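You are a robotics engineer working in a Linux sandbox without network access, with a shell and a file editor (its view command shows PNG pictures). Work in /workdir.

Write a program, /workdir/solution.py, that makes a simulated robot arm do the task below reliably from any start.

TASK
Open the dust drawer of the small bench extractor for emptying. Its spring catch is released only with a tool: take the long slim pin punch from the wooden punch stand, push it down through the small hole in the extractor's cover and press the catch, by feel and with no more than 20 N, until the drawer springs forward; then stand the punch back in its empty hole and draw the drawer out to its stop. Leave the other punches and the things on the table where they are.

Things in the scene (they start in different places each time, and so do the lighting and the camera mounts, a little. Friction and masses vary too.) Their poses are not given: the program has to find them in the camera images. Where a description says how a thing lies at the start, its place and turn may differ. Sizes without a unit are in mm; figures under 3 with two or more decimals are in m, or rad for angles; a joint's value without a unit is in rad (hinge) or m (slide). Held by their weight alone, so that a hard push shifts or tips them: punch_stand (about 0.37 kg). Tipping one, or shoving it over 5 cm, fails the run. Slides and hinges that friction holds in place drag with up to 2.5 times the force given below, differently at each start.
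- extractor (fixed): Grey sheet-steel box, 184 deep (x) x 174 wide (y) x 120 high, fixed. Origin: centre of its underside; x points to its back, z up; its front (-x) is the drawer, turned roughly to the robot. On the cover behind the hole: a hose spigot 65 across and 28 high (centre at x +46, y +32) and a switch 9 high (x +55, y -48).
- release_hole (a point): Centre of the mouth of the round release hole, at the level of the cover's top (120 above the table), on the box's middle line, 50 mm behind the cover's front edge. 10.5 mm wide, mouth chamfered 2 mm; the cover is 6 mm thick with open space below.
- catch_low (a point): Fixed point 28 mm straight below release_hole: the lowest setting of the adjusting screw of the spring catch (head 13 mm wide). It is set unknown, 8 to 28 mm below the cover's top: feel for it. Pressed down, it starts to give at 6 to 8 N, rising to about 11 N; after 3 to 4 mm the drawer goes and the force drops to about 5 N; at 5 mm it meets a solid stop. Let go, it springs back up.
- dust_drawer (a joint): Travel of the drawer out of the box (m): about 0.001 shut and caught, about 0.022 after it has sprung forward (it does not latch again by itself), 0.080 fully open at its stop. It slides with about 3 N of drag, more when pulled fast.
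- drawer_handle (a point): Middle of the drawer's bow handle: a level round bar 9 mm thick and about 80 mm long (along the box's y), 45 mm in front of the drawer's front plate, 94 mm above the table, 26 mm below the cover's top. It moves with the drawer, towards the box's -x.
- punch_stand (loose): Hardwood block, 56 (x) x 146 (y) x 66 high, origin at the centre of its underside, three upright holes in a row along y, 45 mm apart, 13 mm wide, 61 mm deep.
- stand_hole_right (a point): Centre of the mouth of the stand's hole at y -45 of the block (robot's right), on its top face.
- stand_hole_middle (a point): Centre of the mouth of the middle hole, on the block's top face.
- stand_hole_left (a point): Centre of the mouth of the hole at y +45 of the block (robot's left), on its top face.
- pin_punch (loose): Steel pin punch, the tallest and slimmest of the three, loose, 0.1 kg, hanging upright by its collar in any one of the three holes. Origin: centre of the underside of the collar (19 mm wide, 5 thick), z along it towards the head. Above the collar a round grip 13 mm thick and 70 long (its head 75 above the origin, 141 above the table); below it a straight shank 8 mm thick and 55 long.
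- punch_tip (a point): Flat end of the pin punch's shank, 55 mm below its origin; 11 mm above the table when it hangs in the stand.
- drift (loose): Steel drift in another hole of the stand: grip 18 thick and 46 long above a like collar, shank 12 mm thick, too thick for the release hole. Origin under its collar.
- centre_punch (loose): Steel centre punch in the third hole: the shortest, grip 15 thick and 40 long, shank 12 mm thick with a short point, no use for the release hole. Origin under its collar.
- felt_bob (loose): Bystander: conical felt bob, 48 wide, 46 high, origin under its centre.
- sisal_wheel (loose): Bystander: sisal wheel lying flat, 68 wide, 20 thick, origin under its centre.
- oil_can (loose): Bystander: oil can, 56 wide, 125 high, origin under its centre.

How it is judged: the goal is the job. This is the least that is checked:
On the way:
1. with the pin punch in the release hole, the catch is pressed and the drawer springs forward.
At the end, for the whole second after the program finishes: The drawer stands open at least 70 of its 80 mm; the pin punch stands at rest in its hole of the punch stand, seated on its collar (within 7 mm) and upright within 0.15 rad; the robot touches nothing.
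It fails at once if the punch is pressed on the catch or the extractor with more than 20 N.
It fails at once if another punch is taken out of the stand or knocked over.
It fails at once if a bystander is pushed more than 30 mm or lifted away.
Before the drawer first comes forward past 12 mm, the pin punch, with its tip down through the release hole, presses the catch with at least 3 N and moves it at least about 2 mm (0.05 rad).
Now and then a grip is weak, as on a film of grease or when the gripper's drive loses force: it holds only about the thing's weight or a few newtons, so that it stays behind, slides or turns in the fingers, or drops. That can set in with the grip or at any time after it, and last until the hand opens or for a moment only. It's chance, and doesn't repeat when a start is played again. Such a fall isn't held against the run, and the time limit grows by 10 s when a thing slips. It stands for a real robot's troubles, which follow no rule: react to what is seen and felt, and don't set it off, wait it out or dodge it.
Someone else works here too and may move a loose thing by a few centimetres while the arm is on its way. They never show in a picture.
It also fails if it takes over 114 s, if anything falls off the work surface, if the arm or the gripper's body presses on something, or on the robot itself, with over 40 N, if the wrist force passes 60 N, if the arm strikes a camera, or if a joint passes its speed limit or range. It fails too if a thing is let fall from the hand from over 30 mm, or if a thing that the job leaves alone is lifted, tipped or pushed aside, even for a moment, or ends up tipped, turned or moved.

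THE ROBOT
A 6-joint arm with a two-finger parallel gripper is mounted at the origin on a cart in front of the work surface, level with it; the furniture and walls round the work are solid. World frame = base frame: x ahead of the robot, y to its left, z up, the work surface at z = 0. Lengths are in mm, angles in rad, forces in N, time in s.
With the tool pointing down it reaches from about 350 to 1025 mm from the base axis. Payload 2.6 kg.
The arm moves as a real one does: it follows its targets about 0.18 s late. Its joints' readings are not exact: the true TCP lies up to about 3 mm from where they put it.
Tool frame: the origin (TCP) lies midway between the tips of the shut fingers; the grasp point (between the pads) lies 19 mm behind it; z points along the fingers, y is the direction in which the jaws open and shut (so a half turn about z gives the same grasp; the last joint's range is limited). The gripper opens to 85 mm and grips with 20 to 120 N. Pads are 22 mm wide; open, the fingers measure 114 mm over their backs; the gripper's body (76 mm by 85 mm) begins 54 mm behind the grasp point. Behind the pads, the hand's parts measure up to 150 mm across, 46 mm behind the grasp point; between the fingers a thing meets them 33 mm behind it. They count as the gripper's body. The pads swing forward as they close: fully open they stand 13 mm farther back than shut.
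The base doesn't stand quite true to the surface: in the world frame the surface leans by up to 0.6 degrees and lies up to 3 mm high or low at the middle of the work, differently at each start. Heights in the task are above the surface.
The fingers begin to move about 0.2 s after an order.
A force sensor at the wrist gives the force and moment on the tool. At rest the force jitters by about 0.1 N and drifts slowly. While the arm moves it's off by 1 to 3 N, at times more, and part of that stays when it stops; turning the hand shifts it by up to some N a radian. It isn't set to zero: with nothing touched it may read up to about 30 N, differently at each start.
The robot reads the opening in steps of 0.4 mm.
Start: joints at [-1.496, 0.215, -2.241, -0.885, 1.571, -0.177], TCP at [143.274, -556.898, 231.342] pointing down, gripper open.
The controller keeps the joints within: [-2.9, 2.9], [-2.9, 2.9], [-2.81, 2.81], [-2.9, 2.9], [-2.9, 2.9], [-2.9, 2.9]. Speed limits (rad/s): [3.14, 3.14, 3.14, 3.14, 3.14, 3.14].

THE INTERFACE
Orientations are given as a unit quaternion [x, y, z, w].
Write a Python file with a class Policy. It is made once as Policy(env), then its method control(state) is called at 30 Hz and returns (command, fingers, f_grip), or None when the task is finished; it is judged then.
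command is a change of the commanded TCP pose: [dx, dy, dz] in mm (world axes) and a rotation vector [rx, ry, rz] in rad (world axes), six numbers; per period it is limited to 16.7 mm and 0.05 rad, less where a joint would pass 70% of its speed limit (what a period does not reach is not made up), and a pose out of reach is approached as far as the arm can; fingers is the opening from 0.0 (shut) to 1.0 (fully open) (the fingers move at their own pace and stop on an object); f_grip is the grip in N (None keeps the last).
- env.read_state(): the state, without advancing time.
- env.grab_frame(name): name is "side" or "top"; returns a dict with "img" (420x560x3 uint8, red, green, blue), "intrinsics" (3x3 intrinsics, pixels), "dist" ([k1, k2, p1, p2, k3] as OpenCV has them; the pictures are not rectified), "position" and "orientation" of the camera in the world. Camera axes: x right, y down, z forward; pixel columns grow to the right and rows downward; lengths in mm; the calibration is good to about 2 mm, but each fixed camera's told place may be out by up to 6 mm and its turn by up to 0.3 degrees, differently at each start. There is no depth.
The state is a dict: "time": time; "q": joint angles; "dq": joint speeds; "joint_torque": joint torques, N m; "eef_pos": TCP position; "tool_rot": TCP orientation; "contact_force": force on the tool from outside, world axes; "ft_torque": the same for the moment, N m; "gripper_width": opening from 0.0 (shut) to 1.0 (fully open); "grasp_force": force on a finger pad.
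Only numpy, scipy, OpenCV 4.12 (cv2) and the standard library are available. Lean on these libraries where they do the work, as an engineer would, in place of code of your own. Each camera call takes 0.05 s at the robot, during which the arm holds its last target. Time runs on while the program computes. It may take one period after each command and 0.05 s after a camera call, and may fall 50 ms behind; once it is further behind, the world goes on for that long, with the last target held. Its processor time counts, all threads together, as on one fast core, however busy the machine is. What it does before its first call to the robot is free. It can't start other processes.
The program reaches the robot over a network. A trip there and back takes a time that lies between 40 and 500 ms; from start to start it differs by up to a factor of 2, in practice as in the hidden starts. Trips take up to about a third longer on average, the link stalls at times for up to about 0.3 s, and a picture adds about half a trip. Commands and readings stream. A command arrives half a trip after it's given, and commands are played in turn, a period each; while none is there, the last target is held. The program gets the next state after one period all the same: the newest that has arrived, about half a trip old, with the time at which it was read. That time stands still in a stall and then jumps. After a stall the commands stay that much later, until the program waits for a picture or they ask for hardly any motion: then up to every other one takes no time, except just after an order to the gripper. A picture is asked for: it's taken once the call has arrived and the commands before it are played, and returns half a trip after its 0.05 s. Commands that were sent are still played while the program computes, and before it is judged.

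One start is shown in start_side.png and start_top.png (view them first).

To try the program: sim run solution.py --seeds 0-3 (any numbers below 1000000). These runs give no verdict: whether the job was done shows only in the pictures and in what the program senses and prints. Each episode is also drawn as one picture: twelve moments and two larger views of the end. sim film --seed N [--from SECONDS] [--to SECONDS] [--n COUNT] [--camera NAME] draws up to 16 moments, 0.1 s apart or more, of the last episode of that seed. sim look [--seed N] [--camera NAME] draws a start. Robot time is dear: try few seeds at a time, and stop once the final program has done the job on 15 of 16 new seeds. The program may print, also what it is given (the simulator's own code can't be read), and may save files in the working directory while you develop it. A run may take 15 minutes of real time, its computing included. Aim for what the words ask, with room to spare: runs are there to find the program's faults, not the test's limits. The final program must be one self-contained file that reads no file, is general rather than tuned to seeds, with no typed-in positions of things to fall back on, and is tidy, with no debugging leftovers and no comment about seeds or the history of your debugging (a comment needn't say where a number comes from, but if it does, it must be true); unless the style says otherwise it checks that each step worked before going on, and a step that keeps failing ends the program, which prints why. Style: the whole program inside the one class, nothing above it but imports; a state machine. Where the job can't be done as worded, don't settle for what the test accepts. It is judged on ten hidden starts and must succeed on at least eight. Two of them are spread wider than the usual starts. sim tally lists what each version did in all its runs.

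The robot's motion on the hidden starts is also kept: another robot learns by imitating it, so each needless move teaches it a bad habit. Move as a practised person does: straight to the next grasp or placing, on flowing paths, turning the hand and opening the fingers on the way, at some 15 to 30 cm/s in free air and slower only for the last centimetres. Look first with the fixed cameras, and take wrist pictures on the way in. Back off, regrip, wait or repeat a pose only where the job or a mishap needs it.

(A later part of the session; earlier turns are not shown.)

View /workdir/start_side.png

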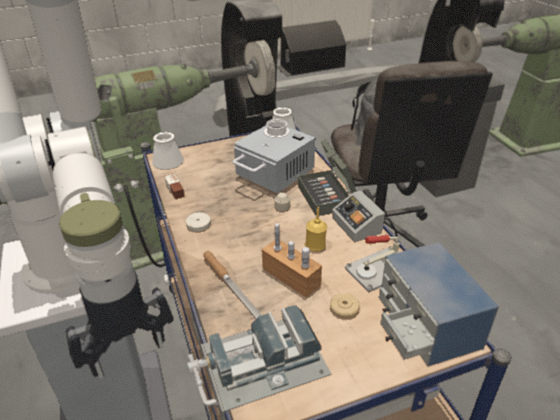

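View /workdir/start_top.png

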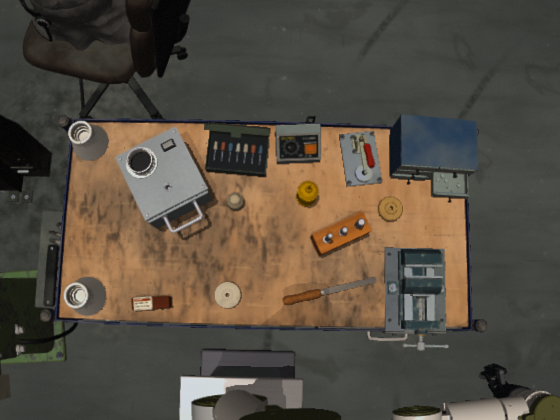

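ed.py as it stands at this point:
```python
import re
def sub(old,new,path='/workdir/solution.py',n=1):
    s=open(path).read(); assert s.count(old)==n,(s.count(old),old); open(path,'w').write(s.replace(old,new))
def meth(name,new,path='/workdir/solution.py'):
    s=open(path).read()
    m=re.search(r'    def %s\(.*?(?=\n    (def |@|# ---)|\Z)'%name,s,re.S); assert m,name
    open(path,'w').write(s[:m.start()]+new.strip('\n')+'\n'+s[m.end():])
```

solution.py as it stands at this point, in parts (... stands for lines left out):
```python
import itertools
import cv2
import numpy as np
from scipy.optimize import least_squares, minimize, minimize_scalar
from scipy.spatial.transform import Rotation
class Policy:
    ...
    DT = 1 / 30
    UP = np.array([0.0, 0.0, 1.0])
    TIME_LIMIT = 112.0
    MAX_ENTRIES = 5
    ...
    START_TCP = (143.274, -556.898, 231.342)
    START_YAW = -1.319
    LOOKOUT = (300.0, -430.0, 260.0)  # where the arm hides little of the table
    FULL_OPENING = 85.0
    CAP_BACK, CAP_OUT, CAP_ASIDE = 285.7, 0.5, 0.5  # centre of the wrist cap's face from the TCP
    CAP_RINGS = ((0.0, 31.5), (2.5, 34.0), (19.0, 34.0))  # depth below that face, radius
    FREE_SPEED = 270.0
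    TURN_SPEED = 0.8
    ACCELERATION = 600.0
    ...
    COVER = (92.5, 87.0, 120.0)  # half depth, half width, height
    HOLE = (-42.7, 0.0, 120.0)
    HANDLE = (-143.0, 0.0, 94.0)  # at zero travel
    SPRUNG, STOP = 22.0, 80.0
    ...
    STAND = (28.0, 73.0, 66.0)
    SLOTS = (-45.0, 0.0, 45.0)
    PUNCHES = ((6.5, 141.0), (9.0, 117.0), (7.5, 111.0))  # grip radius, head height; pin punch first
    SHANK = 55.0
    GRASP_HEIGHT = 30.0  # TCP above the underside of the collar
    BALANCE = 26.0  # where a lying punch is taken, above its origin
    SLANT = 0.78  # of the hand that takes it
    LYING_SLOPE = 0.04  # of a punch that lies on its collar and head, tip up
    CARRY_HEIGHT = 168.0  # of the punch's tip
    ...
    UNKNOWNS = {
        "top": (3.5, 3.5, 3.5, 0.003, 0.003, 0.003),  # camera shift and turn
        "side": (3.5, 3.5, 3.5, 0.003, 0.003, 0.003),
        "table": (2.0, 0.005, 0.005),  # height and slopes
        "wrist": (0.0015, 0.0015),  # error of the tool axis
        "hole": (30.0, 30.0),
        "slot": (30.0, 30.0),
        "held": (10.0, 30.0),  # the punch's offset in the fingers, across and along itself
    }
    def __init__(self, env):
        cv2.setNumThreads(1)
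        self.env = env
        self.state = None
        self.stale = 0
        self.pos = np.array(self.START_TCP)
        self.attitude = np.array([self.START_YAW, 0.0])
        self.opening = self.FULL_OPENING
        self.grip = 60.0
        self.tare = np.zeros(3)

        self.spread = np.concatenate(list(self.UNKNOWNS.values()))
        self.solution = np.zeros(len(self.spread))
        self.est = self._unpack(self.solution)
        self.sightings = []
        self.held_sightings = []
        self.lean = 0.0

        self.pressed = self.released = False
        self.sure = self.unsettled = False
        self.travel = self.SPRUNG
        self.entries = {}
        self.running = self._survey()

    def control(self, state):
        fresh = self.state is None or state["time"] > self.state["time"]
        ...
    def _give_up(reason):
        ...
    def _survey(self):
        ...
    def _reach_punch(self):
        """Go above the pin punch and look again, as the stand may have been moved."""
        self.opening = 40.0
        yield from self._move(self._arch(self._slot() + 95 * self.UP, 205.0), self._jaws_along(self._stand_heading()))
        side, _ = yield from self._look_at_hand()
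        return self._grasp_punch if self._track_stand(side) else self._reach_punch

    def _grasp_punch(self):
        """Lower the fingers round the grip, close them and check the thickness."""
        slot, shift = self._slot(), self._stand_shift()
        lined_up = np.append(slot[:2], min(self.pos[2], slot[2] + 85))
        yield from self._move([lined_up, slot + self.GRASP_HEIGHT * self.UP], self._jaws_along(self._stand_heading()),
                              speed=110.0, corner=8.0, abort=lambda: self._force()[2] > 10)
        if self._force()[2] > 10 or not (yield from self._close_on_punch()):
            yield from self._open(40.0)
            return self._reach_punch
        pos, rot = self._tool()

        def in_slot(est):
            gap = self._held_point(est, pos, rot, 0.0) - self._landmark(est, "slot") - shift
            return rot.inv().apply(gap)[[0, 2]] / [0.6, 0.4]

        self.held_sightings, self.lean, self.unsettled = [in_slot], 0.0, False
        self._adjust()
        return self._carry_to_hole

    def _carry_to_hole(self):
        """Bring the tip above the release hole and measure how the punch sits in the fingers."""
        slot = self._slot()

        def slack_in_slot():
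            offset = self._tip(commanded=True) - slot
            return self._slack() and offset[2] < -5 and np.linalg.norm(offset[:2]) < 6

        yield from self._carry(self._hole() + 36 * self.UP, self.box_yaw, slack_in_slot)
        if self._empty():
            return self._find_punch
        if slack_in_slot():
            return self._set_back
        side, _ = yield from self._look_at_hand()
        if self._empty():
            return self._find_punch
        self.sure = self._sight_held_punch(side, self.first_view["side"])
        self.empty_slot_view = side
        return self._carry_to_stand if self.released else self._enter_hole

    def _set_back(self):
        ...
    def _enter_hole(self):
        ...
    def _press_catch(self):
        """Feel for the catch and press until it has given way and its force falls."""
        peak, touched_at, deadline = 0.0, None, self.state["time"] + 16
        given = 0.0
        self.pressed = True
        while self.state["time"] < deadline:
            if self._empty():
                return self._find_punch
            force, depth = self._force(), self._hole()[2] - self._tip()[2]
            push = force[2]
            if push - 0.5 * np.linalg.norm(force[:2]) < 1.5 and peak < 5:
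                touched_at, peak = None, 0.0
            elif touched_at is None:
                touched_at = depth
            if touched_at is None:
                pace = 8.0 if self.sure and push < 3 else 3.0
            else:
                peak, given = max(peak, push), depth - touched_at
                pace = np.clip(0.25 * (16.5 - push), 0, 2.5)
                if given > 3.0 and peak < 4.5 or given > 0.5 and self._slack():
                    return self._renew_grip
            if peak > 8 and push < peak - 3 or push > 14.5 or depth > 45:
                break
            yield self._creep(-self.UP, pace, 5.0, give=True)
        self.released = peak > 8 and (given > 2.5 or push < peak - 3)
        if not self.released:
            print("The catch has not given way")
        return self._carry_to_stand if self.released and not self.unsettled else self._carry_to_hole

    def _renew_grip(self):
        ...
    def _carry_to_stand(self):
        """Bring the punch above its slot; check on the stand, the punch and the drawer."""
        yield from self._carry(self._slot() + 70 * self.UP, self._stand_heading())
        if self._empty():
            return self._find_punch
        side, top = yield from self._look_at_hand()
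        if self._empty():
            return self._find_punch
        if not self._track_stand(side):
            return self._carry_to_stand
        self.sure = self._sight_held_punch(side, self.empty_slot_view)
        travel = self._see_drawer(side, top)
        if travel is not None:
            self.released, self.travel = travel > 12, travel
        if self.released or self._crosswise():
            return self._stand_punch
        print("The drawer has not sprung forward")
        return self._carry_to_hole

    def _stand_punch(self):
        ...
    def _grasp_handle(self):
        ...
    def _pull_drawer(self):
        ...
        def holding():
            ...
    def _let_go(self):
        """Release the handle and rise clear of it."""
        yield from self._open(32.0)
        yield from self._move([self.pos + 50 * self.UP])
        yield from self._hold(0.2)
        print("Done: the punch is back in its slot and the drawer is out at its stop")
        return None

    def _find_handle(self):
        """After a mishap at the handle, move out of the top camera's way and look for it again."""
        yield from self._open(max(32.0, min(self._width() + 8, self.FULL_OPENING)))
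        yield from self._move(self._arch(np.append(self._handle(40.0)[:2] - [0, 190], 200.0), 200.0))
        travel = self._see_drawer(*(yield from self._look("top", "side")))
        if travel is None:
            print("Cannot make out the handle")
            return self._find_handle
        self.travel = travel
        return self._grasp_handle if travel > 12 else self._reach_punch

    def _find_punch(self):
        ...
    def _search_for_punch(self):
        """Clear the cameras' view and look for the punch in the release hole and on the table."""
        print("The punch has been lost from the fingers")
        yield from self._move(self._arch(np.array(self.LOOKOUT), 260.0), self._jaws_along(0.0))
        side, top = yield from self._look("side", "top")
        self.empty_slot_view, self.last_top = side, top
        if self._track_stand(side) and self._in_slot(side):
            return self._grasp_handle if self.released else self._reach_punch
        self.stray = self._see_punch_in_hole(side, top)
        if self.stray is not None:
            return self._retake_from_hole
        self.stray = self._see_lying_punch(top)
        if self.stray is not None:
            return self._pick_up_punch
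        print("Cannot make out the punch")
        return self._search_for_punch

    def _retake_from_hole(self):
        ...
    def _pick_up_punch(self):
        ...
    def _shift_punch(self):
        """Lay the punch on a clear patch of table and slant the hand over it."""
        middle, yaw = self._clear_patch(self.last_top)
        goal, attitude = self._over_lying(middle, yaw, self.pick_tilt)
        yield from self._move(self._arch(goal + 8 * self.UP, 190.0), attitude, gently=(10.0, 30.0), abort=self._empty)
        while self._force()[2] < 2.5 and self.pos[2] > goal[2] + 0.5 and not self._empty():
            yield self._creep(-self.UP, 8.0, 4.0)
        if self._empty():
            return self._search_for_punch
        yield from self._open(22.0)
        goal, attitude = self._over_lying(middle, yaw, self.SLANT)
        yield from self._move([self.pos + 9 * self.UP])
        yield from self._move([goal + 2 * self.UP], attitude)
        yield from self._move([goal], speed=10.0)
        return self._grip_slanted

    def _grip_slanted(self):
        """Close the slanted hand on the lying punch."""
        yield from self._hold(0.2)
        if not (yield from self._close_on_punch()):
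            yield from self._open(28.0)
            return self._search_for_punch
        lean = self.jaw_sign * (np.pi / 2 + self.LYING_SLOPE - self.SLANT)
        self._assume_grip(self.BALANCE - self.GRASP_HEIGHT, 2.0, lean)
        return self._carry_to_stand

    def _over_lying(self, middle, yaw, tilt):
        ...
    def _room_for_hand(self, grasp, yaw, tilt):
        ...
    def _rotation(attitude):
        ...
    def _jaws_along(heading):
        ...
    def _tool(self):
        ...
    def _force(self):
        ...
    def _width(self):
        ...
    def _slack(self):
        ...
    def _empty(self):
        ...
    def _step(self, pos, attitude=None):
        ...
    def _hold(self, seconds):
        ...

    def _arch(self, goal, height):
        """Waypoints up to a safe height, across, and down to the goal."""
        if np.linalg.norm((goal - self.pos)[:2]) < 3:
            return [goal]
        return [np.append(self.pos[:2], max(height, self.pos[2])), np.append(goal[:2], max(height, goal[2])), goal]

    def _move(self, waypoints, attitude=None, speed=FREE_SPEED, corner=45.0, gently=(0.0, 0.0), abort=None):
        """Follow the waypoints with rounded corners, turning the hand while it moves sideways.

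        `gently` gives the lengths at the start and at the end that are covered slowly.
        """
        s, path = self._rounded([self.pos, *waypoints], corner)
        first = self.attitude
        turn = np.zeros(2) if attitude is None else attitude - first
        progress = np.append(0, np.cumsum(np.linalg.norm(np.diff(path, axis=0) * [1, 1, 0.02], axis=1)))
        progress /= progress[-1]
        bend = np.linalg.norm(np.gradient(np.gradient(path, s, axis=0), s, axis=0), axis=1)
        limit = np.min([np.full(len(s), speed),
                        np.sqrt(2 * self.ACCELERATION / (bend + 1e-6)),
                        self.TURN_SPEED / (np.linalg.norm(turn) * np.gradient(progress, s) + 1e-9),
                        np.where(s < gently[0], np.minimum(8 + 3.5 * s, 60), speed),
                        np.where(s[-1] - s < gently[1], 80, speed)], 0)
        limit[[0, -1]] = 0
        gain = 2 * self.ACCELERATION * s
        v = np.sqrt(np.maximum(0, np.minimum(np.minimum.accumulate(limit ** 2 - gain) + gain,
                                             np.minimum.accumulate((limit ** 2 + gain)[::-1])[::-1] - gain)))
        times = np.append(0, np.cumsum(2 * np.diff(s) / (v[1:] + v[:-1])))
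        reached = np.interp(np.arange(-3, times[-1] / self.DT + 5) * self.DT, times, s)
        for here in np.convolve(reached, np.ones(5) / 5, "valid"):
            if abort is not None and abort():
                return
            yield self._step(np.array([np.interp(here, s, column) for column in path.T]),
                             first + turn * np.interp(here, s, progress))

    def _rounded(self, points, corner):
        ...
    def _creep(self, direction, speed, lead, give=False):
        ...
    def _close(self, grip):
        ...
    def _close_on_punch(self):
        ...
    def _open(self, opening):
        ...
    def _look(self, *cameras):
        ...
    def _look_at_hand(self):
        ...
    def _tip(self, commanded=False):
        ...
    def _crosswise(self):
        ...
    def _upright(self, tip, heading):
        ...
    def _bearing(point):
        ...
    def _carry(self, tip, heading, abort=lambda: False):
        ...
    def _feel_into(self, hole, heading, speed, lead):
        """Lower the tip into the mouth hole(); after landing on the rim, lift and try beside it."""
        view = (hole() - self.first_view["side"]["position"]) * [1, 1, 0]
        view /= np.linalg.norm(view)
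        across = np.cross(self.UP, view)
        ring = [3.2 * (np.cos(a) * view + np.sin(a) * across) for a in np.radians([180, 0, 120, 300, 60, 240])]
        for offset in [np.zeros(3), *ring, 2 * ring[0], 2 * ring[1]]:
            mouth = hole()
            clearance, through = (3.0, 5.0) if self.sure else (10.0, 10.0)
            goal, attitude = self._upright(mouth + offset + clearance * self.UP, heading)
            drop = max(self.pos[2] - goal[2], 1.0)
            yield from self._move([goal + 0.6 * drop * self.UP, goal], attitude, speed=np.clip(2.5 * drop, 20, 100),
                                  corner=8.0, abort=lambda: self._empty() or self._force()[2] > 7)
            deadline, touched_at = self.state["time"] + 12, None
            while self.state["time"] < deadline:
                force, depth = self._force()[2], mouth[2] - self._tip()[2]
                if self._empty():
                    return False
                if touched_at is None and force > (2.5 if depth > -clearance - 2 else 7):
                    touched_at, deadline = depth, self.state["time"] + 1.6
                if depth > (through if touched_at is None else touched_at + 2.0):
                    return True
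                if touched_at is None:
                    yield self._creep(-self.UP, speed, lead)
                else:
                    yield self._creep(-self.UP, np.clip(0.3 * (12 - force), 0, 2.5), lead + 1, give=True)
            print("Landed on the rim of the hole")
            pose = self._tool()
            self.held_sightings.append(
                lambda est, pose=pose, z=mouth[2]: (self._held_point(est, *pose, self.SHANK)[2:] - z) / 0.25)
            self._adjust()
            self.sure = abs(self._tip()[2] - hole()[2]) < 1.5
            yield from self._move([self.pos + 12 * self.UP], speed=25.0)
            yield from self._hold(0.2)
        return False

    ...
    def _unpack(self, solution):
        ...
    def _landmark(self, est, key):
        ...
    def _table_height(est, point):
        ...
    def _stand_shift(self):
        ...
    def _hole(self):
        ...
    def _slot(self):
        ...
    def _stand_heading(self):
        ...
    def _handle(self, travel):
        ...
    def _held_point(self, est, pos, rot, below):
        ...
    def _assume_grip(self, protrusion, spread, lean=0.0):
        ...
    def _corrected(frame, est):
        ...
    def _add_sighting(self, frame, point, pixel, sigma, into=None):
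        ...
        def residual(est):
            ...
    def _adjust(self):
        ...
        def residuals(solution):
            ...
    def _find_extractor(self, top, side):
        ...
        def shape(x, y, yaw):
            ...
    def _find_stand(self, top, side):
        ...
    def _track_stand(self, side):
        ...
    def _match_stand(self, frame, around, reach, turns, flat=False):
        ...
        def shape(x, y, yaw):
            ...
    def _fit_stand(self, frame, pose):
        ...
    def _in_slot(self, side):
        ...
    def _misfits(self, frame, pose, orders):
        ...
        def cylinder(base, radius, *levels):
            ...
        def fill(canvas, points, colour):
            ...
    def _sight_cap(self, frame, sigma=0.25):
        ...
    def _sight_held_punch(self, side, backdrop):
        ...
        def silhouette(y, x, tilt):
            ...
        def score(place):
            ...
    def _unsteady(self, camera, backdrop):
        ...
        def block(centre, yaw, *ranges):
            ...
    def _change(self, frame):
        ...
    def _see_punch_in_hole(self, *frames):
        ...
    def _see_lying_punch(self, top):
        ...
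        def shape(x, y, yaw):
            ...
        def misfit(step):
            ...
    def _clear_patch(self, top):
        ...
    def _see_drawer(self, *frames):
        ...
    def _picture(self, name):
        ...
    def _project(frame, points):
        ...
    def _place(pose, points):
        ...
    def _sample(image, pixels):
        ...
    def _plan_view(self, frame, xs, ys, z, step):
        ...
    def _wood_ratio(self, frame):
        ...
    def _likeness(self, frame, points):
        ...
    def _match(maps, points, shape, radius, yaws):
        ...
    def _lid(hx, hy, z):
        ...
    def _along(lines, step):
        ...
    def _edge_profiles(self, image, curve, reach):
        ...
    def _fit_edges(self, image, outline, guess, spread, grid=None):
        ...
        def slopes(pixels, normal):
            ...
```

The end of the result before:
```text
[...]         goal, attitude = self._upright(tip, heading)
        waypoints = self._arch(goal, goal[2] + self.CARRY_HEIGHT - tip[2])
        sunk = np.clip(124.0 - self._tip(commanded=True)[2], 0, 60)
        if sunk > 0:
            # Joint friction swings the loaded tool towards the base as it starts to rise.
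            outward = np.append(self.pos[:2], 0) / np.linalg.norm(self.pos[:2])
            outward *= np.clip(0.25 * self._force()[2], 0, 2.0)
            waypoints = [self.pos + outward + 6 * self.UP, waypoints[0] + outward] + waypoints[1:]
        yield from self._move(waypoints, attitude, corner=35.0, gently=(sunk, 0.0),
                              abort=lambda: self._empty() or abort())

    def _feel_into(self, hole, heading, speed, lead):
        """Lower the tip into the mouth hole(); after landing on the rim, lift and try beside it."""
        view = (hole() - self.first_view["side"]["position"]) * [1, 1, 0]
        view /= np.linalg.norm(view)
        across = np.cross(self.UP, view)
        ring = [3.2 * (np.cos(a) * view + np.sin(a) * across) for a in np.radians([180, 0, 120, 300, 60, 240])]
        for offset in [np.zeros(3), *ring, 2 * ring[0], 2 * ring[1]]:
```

```bash
cd /workdir; cat > e.py <<'EOF'
from ed import *
import re
sub('''            yield from self._move([goal + 0.6 * drop * self.UP, goal], attitude, speed=np.clip(2.5 * drop, 20, 100),
                                  corner=8.0, abort=lambda: self._empty() or self._force()[2] > 7)''',
'''            yield from self._move(self._lined_up(goal, 0.4 * drop), attitude, speed=np.clip(2.5 * drop, 20, 100),
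                                  corner=8.0, abort=lambda: self._empty() or self._force()[2] > 7)''')
sub('''        lined_up = np.append(slot[:2], min(self.pos[2], slot[2] + 85))
        yield from self._move([lined_up, slot + self.GRASP_HEIGHT * self.UP], self._jaws_along(self._stand_heading()),
                              speed=110.0, corner=8.0, abort=lambda: self._force()[2] > 10)''',
'''        path = self._lined_up(slot + self.GRASP_HEIGHT * self.UP, 12.0)
        yield from self._move(path, self._jaws_along(self._stand_heading()), speed=110.0, corner=8.0,
                              abort=lambda: self._force()[2] > 10)''')
sub('''    def _move(self''','''    def _lined_up(self, goal, within):
        """Waypoints straight down to the goal; a small offset is taken up `within` the first of the descent."""
        near = np.linalg.norm((goal - self.pos)[:2]) < 9
        return [np.append(goal[:2], max(self.pos[2] - within * near, goal[2])), goal]

    def _move(self''')
sub('''        peak, touched_at, deadline = 0.0, None, self.state["time"] + 16
        given = 0.0
''','''        peak, given, touched_at = 0.0, 0.0, None
        deadline = self.state["time"] + 20
''')
sub("pace = 8.0 if self.sure and push < 3 else 3.0","pace = 8.0 if self.sure and push < 3 else 4.0")
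sub("push > 14.5 or","push > 15 or")
sub("        travel = self._see_drawer(side, top)\n","        travel = self._see_drawer((side, top), 36.0)\n")
sub('''        travel = self._see_drawer(*(yield from self._look("top", "side")))''','''        travel = self._see_drawer((yield from self._look("top", "side")), self.STOP + 6)''')
sub('''        self.travel = travel
        return self._grasp_handle if travel > 12 else self._reach_punch''','''        self.released, self.travel = travel > 12, travel
        if travel >= self.STOP - 2:
            return self._finish
        return self._grasp_handle if self.released else self._reach_punch''')
sub('''        yield from self._hold(0.2)
        print("Done''','''        return self._finish

    def _finish(self):
        """Let the arm come to rest."""
        yield from self._hold(0.2)
        print("Done''')
meth('_see_drawer','''
    def _see_drawer(self, frames, farthest):
        """The drawer's travel, from the handle's bar as a short, thin, pale ridge; None if unclear."""
        travels = np.arange(-5.0, farthest)
        shut = self._handle(0.0)
        out = self._handle(1.0) - shut
        spots = np.arange(-72, 73, 4.0)
        lines = shut + travels[:, None, None] * out + spots[:, None] * np.cross(out, self.UP)
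        score = np.zeros(len(travels))
        for frame in frames:
            pixels = self._project(self._corrected(frame, self.est), lines)
            normal = (pixels[0, -1] - pixels[0, 0]) @ [[0, -1], [1, 0]]
            normal *= 3.2 / np.linalg.norm(normal)
            steel = frame["rgb"] @ np.float32([-0.8, 0, 1.2])
            middle, left, right = (self._sample(steel, pixels + k * normal) for k in (0, -1, 1))
            ridge = np.maximum(np.minimum(middle - left, middle - right), 0)
            score += np.maximum(np.median(ridge[:, abs(spots) < 30], 1) - ridge[:, abs(spots) > 54].mean(1), 0)
        return travels[score.argmax()] if score.max() > 30 else None
''')
s=open('solution.py').read()
s=re.sub(r' +self\.note\d? = .*\n','',s)
open('solution.py','w').write(s)
sub('''        self.spread = np''','''        # Pictures kept as backdrops, and what the first ones show
        self.first_view = self.later_view = None
        self.first_guess = self.box_yaw = self.stand_yaw = self.order = self.slot_point = None
        self.stand_first = self.stand_now = None  # the stand's pose as the side camera has it

        self.spread = np''')
sub('''        self.held_sightings = []
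        self.lean = 0.0

        self.pressed = self.released = False
        self.sure = self.unsettled = False
        self.travel = self.SPRUNG
''','''        self.held_sightings = []

        # The punch in the fingers
        self.lean = 0.0  # its angle to the fingers
        self.sure = False  # whether it is known how far it sticks out
        self.unsettled = False  # whether it may have moved since it was last located
        self.stray = self.pick_tilt = self.jaw_sign = None  # for retaking it when it is lost

        self.pressed = self.released = False
        self.travel = self.SPRUNG
''')
sub('''        side, _ = yield from self._look_at_hand()
        if self._empty():
            return self._find_punch
        self.sure''','''        side, top = yield from self._look_at_hand()
        if self._empty():
            return self._find_punch
        self.sure''')
sub("        self.empty_slot_view = side\n","        self.later_view = {\"top\": top, \"side\": side}\n")
sub("        self.empty_slot_view, self.last_top = side, top\n","        self.later_view = {\"top\": top, \"side\": side}\n")
sub("self.empty_slot_view)",'self.later_view["side"])')
sub("self.last_top)",'self.later_view["top"])')
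EOF
python3 e.py; sed -n '/def _find_punch/,/def _retake/p;/# -* estimation/,$p' solution.py | head -420; awk 'length>120{print NR": "length}' solution.py
```

```text
    def _find_punch(self):
        """The punch is out of the fingers: rise clear and see whether it stands in its slot."""
        yield from self._move([np.append(self.pos[:2], max(self.pos[2] + 10, 205.0))])
        side, = yield from self._look("side")
        self.opening = 40.0
        if self._track_stand(side) and self._in_slot(side):
            return self._grasp_handle if self.released else self._reach_punch
        return self._search_for_punch

    def _search_for_punch(self):
        """Clear the cameras' view and look for the punch in the release hole and on the table."""
        print("The punch has been lost from the fingers")
        yield from self._move(self._arch(np.array(self.LOOKOUT), 260.0), self._jaws_along(0.0))
        side, top = yield from self._look("side", "top")
        self.later_view = {"top": top, "side": side}
        if self._track_stand(side) and self._in_slot(side):
            return self._grasp_handle if self.released else self._reach_punch
        self.stray = self._see_punch_in_hole(side, top)
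        if self.stray is not None:
            return self._retake_from_hole
        self.stray = self._see_lying_punch(top)
        if self.stray is not None:
            return self._pick_up_punch
        print("Cannot make out the punch")
        return self._search_for_punch

    def _retake_from_hole(self):
    # ------------------------------------------------------------------ estimation

    def _unpack(self, solution):
        sizes = np.cumsum([len(spread) for spread in self.UNKNOWNS.values()])
        return dict(zip(self.UNKNOWNS, np.split(solution * self.spread, sizes[:-1])))

    def _landmark(self, est, key):
        """The release hole's mouth, or the pin punch's slot where it was first seen."""
        point = self.first_guess[key] + np.append(est[key], 0)
        return point + self._table_height(est, point) * self.UP

    @staticmethod
    def _table_height(est, point):
        return est["table"] @ [1.0, point[0] - 570.0, point[1]]

    def _stand_shift(self):
        return self._place(self.stand_now, self.slot_point) - self._place(self.stand_first, self.slot_point)

    def _hole(self):
        return self._landmark(self.est, "hole")

    def _slot(self):
        return self._landmark(self.est, "slot") + self._stand_shift()

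    def _stand_heading(self):
        return self.stand_yaw + self.stand_now[2] - self.stand_first[2]

    def _handle(self, travel):
        offset = self._place((0, 0, self.box_yaw), np.subtract(self.HANDLE, self.HOLE) - [travel, 0, 0])
        return self._hole() + offset + self.est["table"][1:] @ offset[:2] * self.UP

    def _held_point(self, est, pos, rot, below):
        """A point on the held punch's axis, `below` its origin."""
        aside, along = est["held"] + [0, self.GRASP_HEIGHT + below]
        c, s = np.cos(self.lean), np.sin(self.lean)
        offset = rot.apply([aside * c + along * s, 0, along * c - aside * s])
        return pos + offset - np.append(est["wrist"], 0) * offset[2]

    def _assume_grip(self, protrusion, spread, lean=0.0):
        """Start afresh from a guess of how much farther than usual the punch sticks out."""
        self.held_sightings, self.lean = [lambda est: (est["held"] - [0, protrusion]) / spread], lean
        self.unsettled = True
        self._adjust()

    @staticmethod
    def _corrected(frame, est):
        error = est[frame["name"]]
        return dict(frame, position=frame["position"] + error[:3], rot=cv2.Rodrigues(error[3:])[0] @ frame["rot"])

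    def _add_sighting(self, frame, point, pixel, sigma, into=None):
        """Record that point(est) was seen at a pixel."""
        def residual(est):
            return (self._project(self._corrected(frame, est), point(est)) - pixel) / sigma
        (self.sightings if into is None else into).append(residual)

    def _adjust(self):
        """Robust least squares over all sightings and priors."""
        def residuals(solution):
            est = self._unpack(solution)
            parts = [solution] + [sighting(est) for sighting in self.sightings + self.held_sightings]
            return np.concatenate(parts)

        start = self.solution
        base = residuals(start)
        slope = np.stack([(residuals(start + 0.1 * unit) - base) / 0.1 for unit in np.eye(len(start))], 1)
        fit = least_squares(lambda step: base + slope @ step, 0 * start, lambda step: slope.copy(), loss="huber",
                            f_scale=2.5, max_nfev=15)
        self.solution = start + fit.x
        self.est = self._unpack(self.solution)

    # ------------------------------------------------------------------ seeing things

    def _find_extractor(self, top, side):
        """The extractor's pose (x, y, yaw) as each camera has it, or None."""
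        rgb, points = self._plan_view(top, (400, 960), (-560, 560), self.COVER[2], 8.0)
        tint = np.log((rgb[..., 0] + 8) / (rgb[..., 2] + 8))
        grey = np.clip((np.percentile(tint, 65) - tint) / 0.45, 0, 1)
        light = rgb.mean(2)
        dark = np.clip(1.6 - light / (0.35 * np.percentile(light, 70)), 0, 1)

        def shape(x, y, yaw):
            outside, from_spigot = np.maximum(abs(x) - self.COVER[0], abs(y) - self.COVER[1]), np.hypot(x - 52, y - 38)
            cover, surround, bore = (m / m.sum() for m in (
                (outside < 0) & (from_spigot > 36), (outside > 0) & (outside < 24), from_spigot < 22))
            return cover - surround, 0.5 * bore - cover

        pose = self._match((grey, dark), points, shape, 150.0, np.radians(np.arange(-50, 81, 6)))
        plain = [[x, y, self.COVER[2]] for x in (-65, -45, -20, 0) for y in (-60, -40, -25, 25, 40, 60)]
        lid = self._lid(*self.COVER)
        rim = self._along(lid, 5.0)
        shifts = np.arange(-16, 17, 2.0)
        pose, quality = self._fit_edges(self._likeness(top, self._place(pose, plain)),
                                        lambda x: self._project(top, self._place(x, rim)), pose, (10, 10, 0.1),
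                                        (shifts, shifts, np.arange(-0.1, 0.11, 0.02)))
        if quality < 0.45:
            return None
        image, shifts = self._likeness(side, self._place(pose, plain)), np.arange(-30, 31, 1.5)
        xy, _ = self._fit_edges(image, lambda x: self._project(side, self._place((*x, pose[2]), rim)), pose[:2],
                                (20, 20), (shifts, shifts))
        near = self._along(lid[1:3], 4.0) - [0, 1.0, 0]  # from the side, the cover looks this much wider
        xy, _ = self._fit_edges(image, lambda x: self._project(side, self._place((*x, pose[2]), near)), xy, (20, 20))
        return pose, np.append(xy, pose[2])

    def _find_stand(self, top, side):
        """The stand's pose as each camera has it, or None."""
        pose = self._match_stand(top, np.array([600.0, -50.0, 0.0]), (280, 450), np.arange(-84, 90, 8), flat=True)
        pose, _ = self._fit_stand(top, pose)
        face = self._place(pose, [[x, y, self.STAND[2]] for x in (-17, 17) for y in range(-60, 61, 10)])
        rim, shifts = self._along(self._lid(*self.STAND), 3.0), np.arange(-6, 7, 1.5)
        pose, quality = self._fit_edges(self._likeness(top, face), lambda x: self._project(top, self._place(x, rim)),
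                                        pose, (10, 10, 0.1), (shifts, shifts, np.arange(-0.06, 0.07, 0.02)))
        seen, side_quality = self._fit_stand(side, self._match_stand(side, pose, (80, 80), np.arange(-8, 9, 8)))
        if min(quality, side_quality) < 0.35 or np.linalg.norm((seen - pose)[:2]) > 28:
            return None
        return pose, seen

    def _track_stand(self, side):
        """Follow the stand in the side camera; False if it is not to be seen."""
        pose, quality = self._fit_stand(side, self._match_stand(side, self.stand_now, (90, 90), np.arange(-32, 33, 8)))
        if quality < 0.35:
            print("Cannot make out the punch stand")
            return False
        moved = np.linalg.norm(self._place(pose, self.slot_point) - self._place(self.stand_now, self.slot_point))
        if moved > 1.2:
            self.stand_now = pose
        return True

    def _match_stand(self, frame, around, reach, turns, flat=False):
        """Coarse search for the stand's red-brown silhouette near a pose; `flat` leaves out its sides."""
        hx, hy, height = self.STAND
        margin = np.add(reach, 0 if flat else 110)
        rgb, points = self._plan_view(frame, around[0] + np.array([-1, 1]) * margin[0],
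                                      around[1] + np.array([-1, 1]) * margin[1], height / (1 if flat else 2), 6.0)
        tint = np.log((rgb[..., 0] + 8) / (rgb[..., 1] + 8))
        wood = np.log(self._wood_ratio(frame))
        red = np.clip((tint - wood) / (0.45 * wood), 0, 1)
        ray = np.append(around[:2], height / 2) - frame["position"]
        smear = (0 if flat else height / 2) * ray / ray[2]

        def shape(x, y, yaw):
            dx, dy, _ = self._place((0, 0, -yaw), smear)
            outside = np.min([np.maximum(abs(x - k * dx) - hx, abs(y - k * dy) - hy) for k in np.linspace(-1, 1, 7)], 0)
            body, surround = outside < 0, (outside > 0) & (outside < 16)
            return [body / body.sum() - surround / surround.sum()]

        return self._match([red], points, shape, 100.0 if flat else 140.0, around[2] + np.radians(turns))

    def _fit_stand(self, frame, pose):
        """Fit the block's silhouette in a colour difference that is zero on the table, lit or shaded."""
        hx, hy, height = self.STAND
        image = np.maximum(frame["rgb"] @ np.float32([1, -self._wood_ratio(frame), 0]), -6)
        corners = np.array(list(itertools.product((-hx, hx), (-hy, hy), (0.0, height))))
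        shifts = np.arange(-14, 15, 2.0)
        for grid in ((shifts, shifts, np.arange(-0.15, 0.16, 0.03)), None):
            pixels = self._project(frame, self._place(pose, corners)).astype(np.float32)
            hull = corners[cv2.convexHull(pixels, returnPoints=False)[:, 0]]
            rim = self._along(zip(hull, np.roll(hull, -1, 0)), 3.0)
            pose, quality = self._fit_edges(image, lambda x: self._project(frame, self._place(x, rim)), pose,
                                            (15, 15, 0.1), grid)
        return pose, quality

    def _in_slot(self, side):
        """Whether the stand looks more as it does with the pin punch in it than without."""
        present, absent = self._misfits(side, self.stand_now, [self.order, [kind or None for kind in self.order]])
        return present < absent

    def _misfits(self, frame, pose, orders):
        """Draw the stand with the punches in each order (None: slot empty) and compare with the picture."""
        angles = np.linspace(0, 2 * np.pi, 16, endpoint=False)
        ring = np.stack([np.cos(angles), np.sin(angles), 0 * angles], 1)
        slots = self._place(pose, [[0, y, 0] for y in self.SLOTS])
        hx, hy, height = self.STAND

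        def cylinder(base, radius, *levels):
            return np.vstack([base + ring * radius + z * self.UP for z in levels])

        zone = np.vstack([cylinder(slot, 16, height, 146) for slot in slots])
        pixels = self._project(frame, zone)
        corner = np.floor(pixels.min(0)).astype(int)
        w, h = np.ceil(pixels.max(0)).astype(int) - corner + 1

        def fill(canvas, points, colour):
            fine = (self._project(frame, points) - corner + 0.5) * 4 - 0.5
            cv2.fillConvexPoly(canvas, cv2.convexHull((fine * 16).astype(np.int32)), colour, shift=4)

        mask = np.zeros((4 * h, 4 * w), np.uint8)
        fill(mask, zone, 1)
        mask = mask[2::4, 2::4] > 0
        seen = frame["rgb"][corner[1]:corner[1] + h, corner[0]:corner[0] + w][mask] @ [[0, 2], [0, 0], [1, -2]]
        misfits = []
        for order in orders:
            canvas = np.zeros((4 * h, 4 * w, 3), np.uint8)
            fill(canvas, self._place(pose, list(itertools.product((-hx, hx), (-hy, hy), (0, height)))), (255, 0, 0))
            for i in np.argsort(-np.linalg.norm(slots - frame["position"], axis=1)):
                if order[i] is None:
                    continue
                radius, head = self.PUNCHES[order[i]]
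                fill(canvas, cylinder(slots[i], 9.3, height, height + 5), (0, 255, 0))
                fill(canvas, cylinder(slots[i], radius - 0.3, height + 5, head - 2), (0, 255, 0))
                fill(canvas, cylinder(slots[i], radius - 1, head - 1), (0, 0, 255))
            parts = cv2.resize(canvas, (w, h), interpolation=cv2.INTER_AREA) / 255
            parts = np.column_stack([cv2.GaussianBlur(parts, (0, 0), 0.6)[mask], np.ones(len(seen))])
            error = seen - parts @ np.linalg.lstsq(parts, seen, rcond=None)[0]
            misfits.append(np.log(np.abs(error).mean(0)).sum())
        return np.array(misfits)

    def _sight_cap(self, frame, sigma=0.25):
        """Locate the olive cap on the wrist, leaving out the tab that points to the forearm."""
        pos, rot = frame["tool"]
        axis, heading = rot.apply(self.UP), frame["base_turn"]
        aside = np.cross(axis, [np.cos(heading), np.sin(heading), 0])
        aside /= np.linalg.norm(aside)
        out = np.cross(aside, axis)
        centre = pos - self.CAP_BACK * axis + self.CAP_OUT * out + self.CAP_ASIDE * aside
        angles = np.linspace(0, 2 * np.pi, 48, endpoint=False)
        ring = np.cos(angles)[:, None] * out + np.sin(angles)[:, None] * aside
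        pixels = self._project(frame, np.vstack([centre + depth * axis + radius * ring for depth, radius in self.CAP_RINGS]))
        hull = cv2.convexHull(pixels.astype(np.float32), returnPoints=False)[:, 0]
        hull = np.append(hull, hull[0])
        length = np.append(0, np.cumsum(np.linalg.norm(np.diff(pixels[hull], axis=0), axis=1)))
        spots = np.arange(0, length[-1], 1.2)
        spots = spots[np.interp(spots, length, np.cos(angles)[hull % len(angles)]) > -0.9]
        here, ahead, behind = (np.stack([np.interp(spots + k, length, column, period=length[-1])
                                         for column in pixels[hull].T], 1) for k in (0, 0.5, -0.5))
        outline, shifts = np.array([here, here + ahead - behind]), np.arange(-9, 9.1, 0.5)
        shift, quality = self._fit_edges(frame["rgb"] @ np.float32([-0.6, 1, -0.4]), lambda x: outline + x, (0, 0),
                                         (5, 5), (shifts, shifts))
        if quality > 0.5:
            self._add_sighting(frame, lambda est: centre - self.CAP_BACK * np.append(est["wrist"], 0),
                               self._project(frame, centre) + shift, sigma)

    def _sight_held_punch(self, side, backdrop):
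        """Locate the held punch against an earlier picture, and notice if it has slipped.

        Returns whether the picture leaves no doubt about how far the punch sticks out.
        """
        pos, rot = side["tool"]
        camera = self._corrected(side, self.est)
        origin = self._held_point(self.est, pos, rot, 0.0)
        down = self._held_point(self.est, pos, rot, 1.0) - origin
        across = np.cross(down, origin - camera["position"])
        across /= np.linalg.norm(across)
        rows, columns = np.mgrid[-70:121:1.0, -50:51:1.0]
        points = origin + rows[..., None] * down + columns[..., None] * across
        pixels = self._project(camera, points)
        now, before = self._sample(side["rgb"], pixels), self._sample(backdrop["rgb"], pixels)
        before *= np.median((now + 1) / (before + 1))

        # Each pixel is a mix of steel and backdrop. Fingers, broad shadows and moved things tell nothing.
        clear = (points - pos) @ rot.apply(self.UP) > 9
        steel = np.median(now[clear & (abs(columns) <= 2) & (rows < 20)], 0)
        changed = np.uint8(abs(now - before).sum(2) > 0.15 * before.sum(2) + 10)
        broad = cv2.dilate(cv2.morphologyEx(changed, cv2.MORPH_OPEN, np.ones((5, 29))), np.ones((9, 9)))
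        clear &= (broad == 0) & (self._sample(self._unsteady(camera, backdrop), pixels) == 0)
        contrast = ((steel - before) ** 2).sum(2)
        weight = clear / (contrast + 45.0 ** 2)
        agreement = np.float32(weight * np.clip(((now - before) * (steel - before)).sum(2), 0, 1.2 * contrast))
        expected = np.float32(weight * contrast)

        def silhouette(y, x, tilt):
            s, off = y * np.cos(tilt) + x * np.sin(tilt), abs(x * np.cos(tilt) - y * np.sin(tilt))
            outside = np.minimum(np.maximum(off - np.where(s < 0, 6.5, 4.0), s - self.SHANK - 2),
                                 6 * (np.hypot(off / 10, (s + 2.5) / 7) - 1))
            return np.float32(0.5 - 0.5 * np.tanh(outside / 2.6))

        doubt = 200.0  # score that a tilt must earn, per rad

        def score(place):
            cover = silhouette(rows - place[0], columns - place[1], place[2] / 60)
            return (cover * (2 * agreement - cover * expected)).sum() - doubt * abs(place[2] / 60)

        tilts = np.radians(np.arange(-15, 16, 3.0))
        covers = [silhouette(*np.mgrid[-66:67:1.0, -30:31:1.0], tilt) for tilt in tilts]
        scores = np.array([cv2.filter2D(agreement, -1, 2 * cover, borderType=cv2.BORDER_CONSTANT)
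                           - cv2.filter2D(expected, -1, cover ** 2, borderType=cv2.BORDER_CONSTANT) for cover in covers])
        scores -= doubt * abs(tilts)[:, None, None]
        protrusion = self.est["held"][1] + rows
        scores *= (protrusion > -20) & (protrusion < 45) & (rows > -50) & (abs(columns) < 22)
        k, i, j = np.unravel_index(scores.argmax(), scores.shape)
        aside = minimize_scalar(lambda x: -score((0, x, 0)), bounds=(-4, 4), options={"xatol": 0.05})
        place, best = np.array([0, aside.x, 0]), -aside.fun
        slipped = scores.max() > max(0 if self.unsettled else 1.03 * best + 16, 100)
        if slipped:
            print("The punch sits differently in the fingers")
            place = np.array([rows[i, j], columns[i, j], 60 * tilts[k]])
            place = minimize(lambda p: -score(p), place, method="Nelder-Mead", options={
                "initial_simplex": place + np.eye(4, 3), "xatol": 0.1, "fatol": 0.1, "maxfev": 70}).x
            self.held_sightings, self.unsettled = [lambda est: est["held"][:1] / 4.0], False
            seen_share = rot.apply([np.cos(self.lean), 0, -np.sin(self.lean)]) @ across
            self.lean += place[2] / 60 * seen_share / (seen_share ** 2 + 0.06)
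        elif best < 60:
            return False
        middle = origin + (place[0] + 20) * down + (place[1] + 20 * place[2] / 60) * across
        self._add_sighting(side, lambda est: self._held_point(est, pos, rot, 20.0), self._project(camera, middle),
                           np.array([0.25, 0.8]), self.held_sightings)
        self._adjust()
        return not slipped and scores[len(tilts) // 2][rows > 9].max() < best - 15

    def _unsteady(self, camera, backdrop):
        """A mask of what may have moved since the backdrop was taken: the hand, the stand's punches, the drawer."""
        def block(centre, yaw, *ranges):
            return self._place((*centre[:2], yaw), list(itertools.product(*ranges)))

        hand = backdrop["tool"][0]
        blocks = [block(hand, 0.0, (-60, 60), (-60, 60), (hand[2] - 5, hand[2] + 300)),
                  block(hand, 0.0, (-10, 10), (-10, 10), (hand[2] - 100, hand[2]))]
        if np.linalg.norm(self._stand_shift()) > 4:
            blocks += [block(pose, pose[2], (-14, 14), (-60, 60), (60, 122)) for pose in (self.stand_first, self.stand_now)]
        if self.pressed:
            blocks += [block(self._handle(0.0), self.box_yaw, (-32, 50), (-46, 46), (86, 102)),
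                       block(self._handle(0.0), self.box_yaw, (18, 52), (-87, 87), (0, 118))]
        mask = np.zeros(camera["rgb"].shape[:2], np.uint8)
        for corners in blocks:
            cv2.fillConvexPoly(mask, cv2.convexHull(np.int32(np.rint(self._project(camera, corners)))), 1)
        return mask

    def _change(self, frame):
        """How much each pixel differs from the first picture, from 0 to 1."""
        now, before = frame["rgb"], self.first_view[frame["name"]]["rgb"]
        change = np.linalg.norm(now - before * np.float32(np.median(now[::4, ::4].sum(2) / (before[::4, ::4].sum(2) + 1))), axis=2)
        return np.clip((change - 8) / 30, 0, 1)

    def _see_punch_in_hole(self, *frames):
        """The axis of a punch that stands in the release hole and how far it sticks out, or None."""
        slopes = np.mgrid[-0.66:0.67:0.02, -0.66:0.67:0.02, 1:2].reshape(3, -1).T
        axes = slopes / np.linalg.norm(slopes, axis=1, keepdims=True)
        lengths = np.arange(22.0, 128.0, 3.0)
        points = self._hole() + lengths[:, None] * axes[:, None]
        ridge = 0
        for frame in frames:
            pixels, change = self._project(self._corrected(frame, self.est), points), self._change(frame)
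            normal = (pixels[:, -1:] - pixels[:, :1]) @ [[0, -1], [1, 0]]
            normal *= 5.5 / (np.linalg.norm(normal, axis=2, keepdims=True) + 1e-6)
            for k, weight in ((-1, -1), (-0.25, 1), (0.25, 1), (1, -1)):
                ridge = ridge + weight * self._sample(change, pixels + k * normal) / (2 * len(frames))
        score = np.cumsum(ridge - 0.42, 1) * (lengths > 72)
        i, j = np.unravel_index(score.argmax(), score.shape)
        return (axes[i], lengths[j] - 3) if score[i, j] > 2.5 else None

    def _see_lying_punch(self, top):
        """The point to grasp on a punch that lies on the table or the cover, and the yaw towards its tip; or None."""
        camera = self._corrected(top, self.est)
        # On wood, steel shows as a rise in blue over red that a shadow does not give.
        before, wood = self.first_view["top"]["rgb"], self.first_view["top"]["rgb"][..., 0] > 1.5 * self.first_view["top"]["rgb"][..., 2]
        greyer = [rgb[..., 2] / (rgb[..., 0] + 10) for rgb in (top["rgb"], before)]
        evidence = np.where(wood, np.clip((greyer[0] - greyer[1] - 0.05) / 0.3, 0, 1), self._change(top))
        evidence *= 1 - self._unsteady(camera, top)
        camera["rgb"] = np.float32(evidence)

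        def shape(x, y, yaw):
            x = x - self.BALANCE
            outside = np.maximum(abs(y) - np.where(x > 0, 4.0, np.where(x > -5, 9.5, 6.5)), abs(x + 10) - 65)
            body, surround = np.clip(0.5 - outside / 3, 0, 1), (outside > 2) & (outside < 12)
            return [body / body.sum() - surround / surround.sum()]

        plan, points = self._plan_view(camera, (300, 900), (-480, 560), 8.0, 3.5)
        pose = self._match([plan], points, shape, 95.0, np.radians(np.arange(0, 360, 6)))
        level = self._table_height(self.est, pose) + 8.0
        ray = np.append(pose[:2], 8.0) - camera["position"]
        on_cover = camera["position"] + ray * (level + self.COVER[2] - camera["position"][2]) / ray[2]
        local = self._place((0, 0, -self.box_yaw), on_cover - self._hole()) + self.HOLE
        if (abs(local[:2]) < self.COVER[:2]).all():
            pose[:2], level = on_cover[:2], on_cover[2]
        x, y = np.mgrid[-70:102:1.5, -20:21:1.5]
        kernel = shape(x, y, 0.0)[0]
        grid = np.dstack([x, y, np.full(x.shape, level)])

        def misfit(step):
            pixels = self._project(camera, self._place(pose + step * [1, 1, 0.02], grid))
            return -(self._sample(camera["rgb"], pixels) * kernel).sum()

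        fits = []
        for _ in range(2):
            fit = minimize(misfit, np.zeros(3), method="Nelder-Mead", options={"initial_simplex": 3 * np.eye(4, 3), "xatol": 0.1})
            fits.append((fit.fun, pose + fit.x * [1, 1, 0.02]))
            pose = np.append(self._place(pose, [2 * self.BALANCE - 20, 0, 0])[:2], pose[2] + np.pi)
        score, pose = min(fits, key=lambda fit: fit[0])
        return (np.append(pose[:2], level), pose[2]) if -score > 0.35 else None

    def _clear_patch(self, top):
        """The barest place on the table for a lying punch and a slanted hand, as (grasp point, yaw)."""
        rgb, points = self._plan_view(self._corrected(top, self.est), (300, 760), (-360, 440), 0.0, 8.0)
        tint = np.log((rgb[..., :1] + 8) / (rgb[..., 1:] + 8))
        bare = np.float32((abs(tint - np.median(tint, (0, 1))) < [0.09, 0.22]).all(2))
        x, y = np.mgrid[-15:16, -15:16] * 8.0
        options = []
        for turn in (-2.2, -1.6, 1.6, 2.2):
            along, aside = x * np.cos(turn) + y * np.sin(turn), y * np.cos(turn) - x * np.sin(turn)
            kernel = np.float32((abs(along) < 100) & (abs(aside) < 60)) + 4 * ((abs(along - 15) < 80) & (abs(aside) < 30))
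            score = cv2.filter2D(bare, -1, kernel / kernel.sum(), borderType=cv2.BORDER_CONSTANT)
            options += [(value, point, turn) for value, point in zip(score[14::2, ::2].flat, points[14::2, ::2].reshape(-1, 3))]
        options.sort(key=lambda option: -option[0])
        _, point, yaw = next((o for o in options[:300] if self._room_for_hand(o[1] + 8 * self.UP, o[2], self.SLANT)), options[0])
140: 123
403: 122
457: 122
458: 138
906: 125
964: 121
997: 124
1009: 131
1033: 137
1063: 130
1078: 122
1080: 128
1082: 129
```

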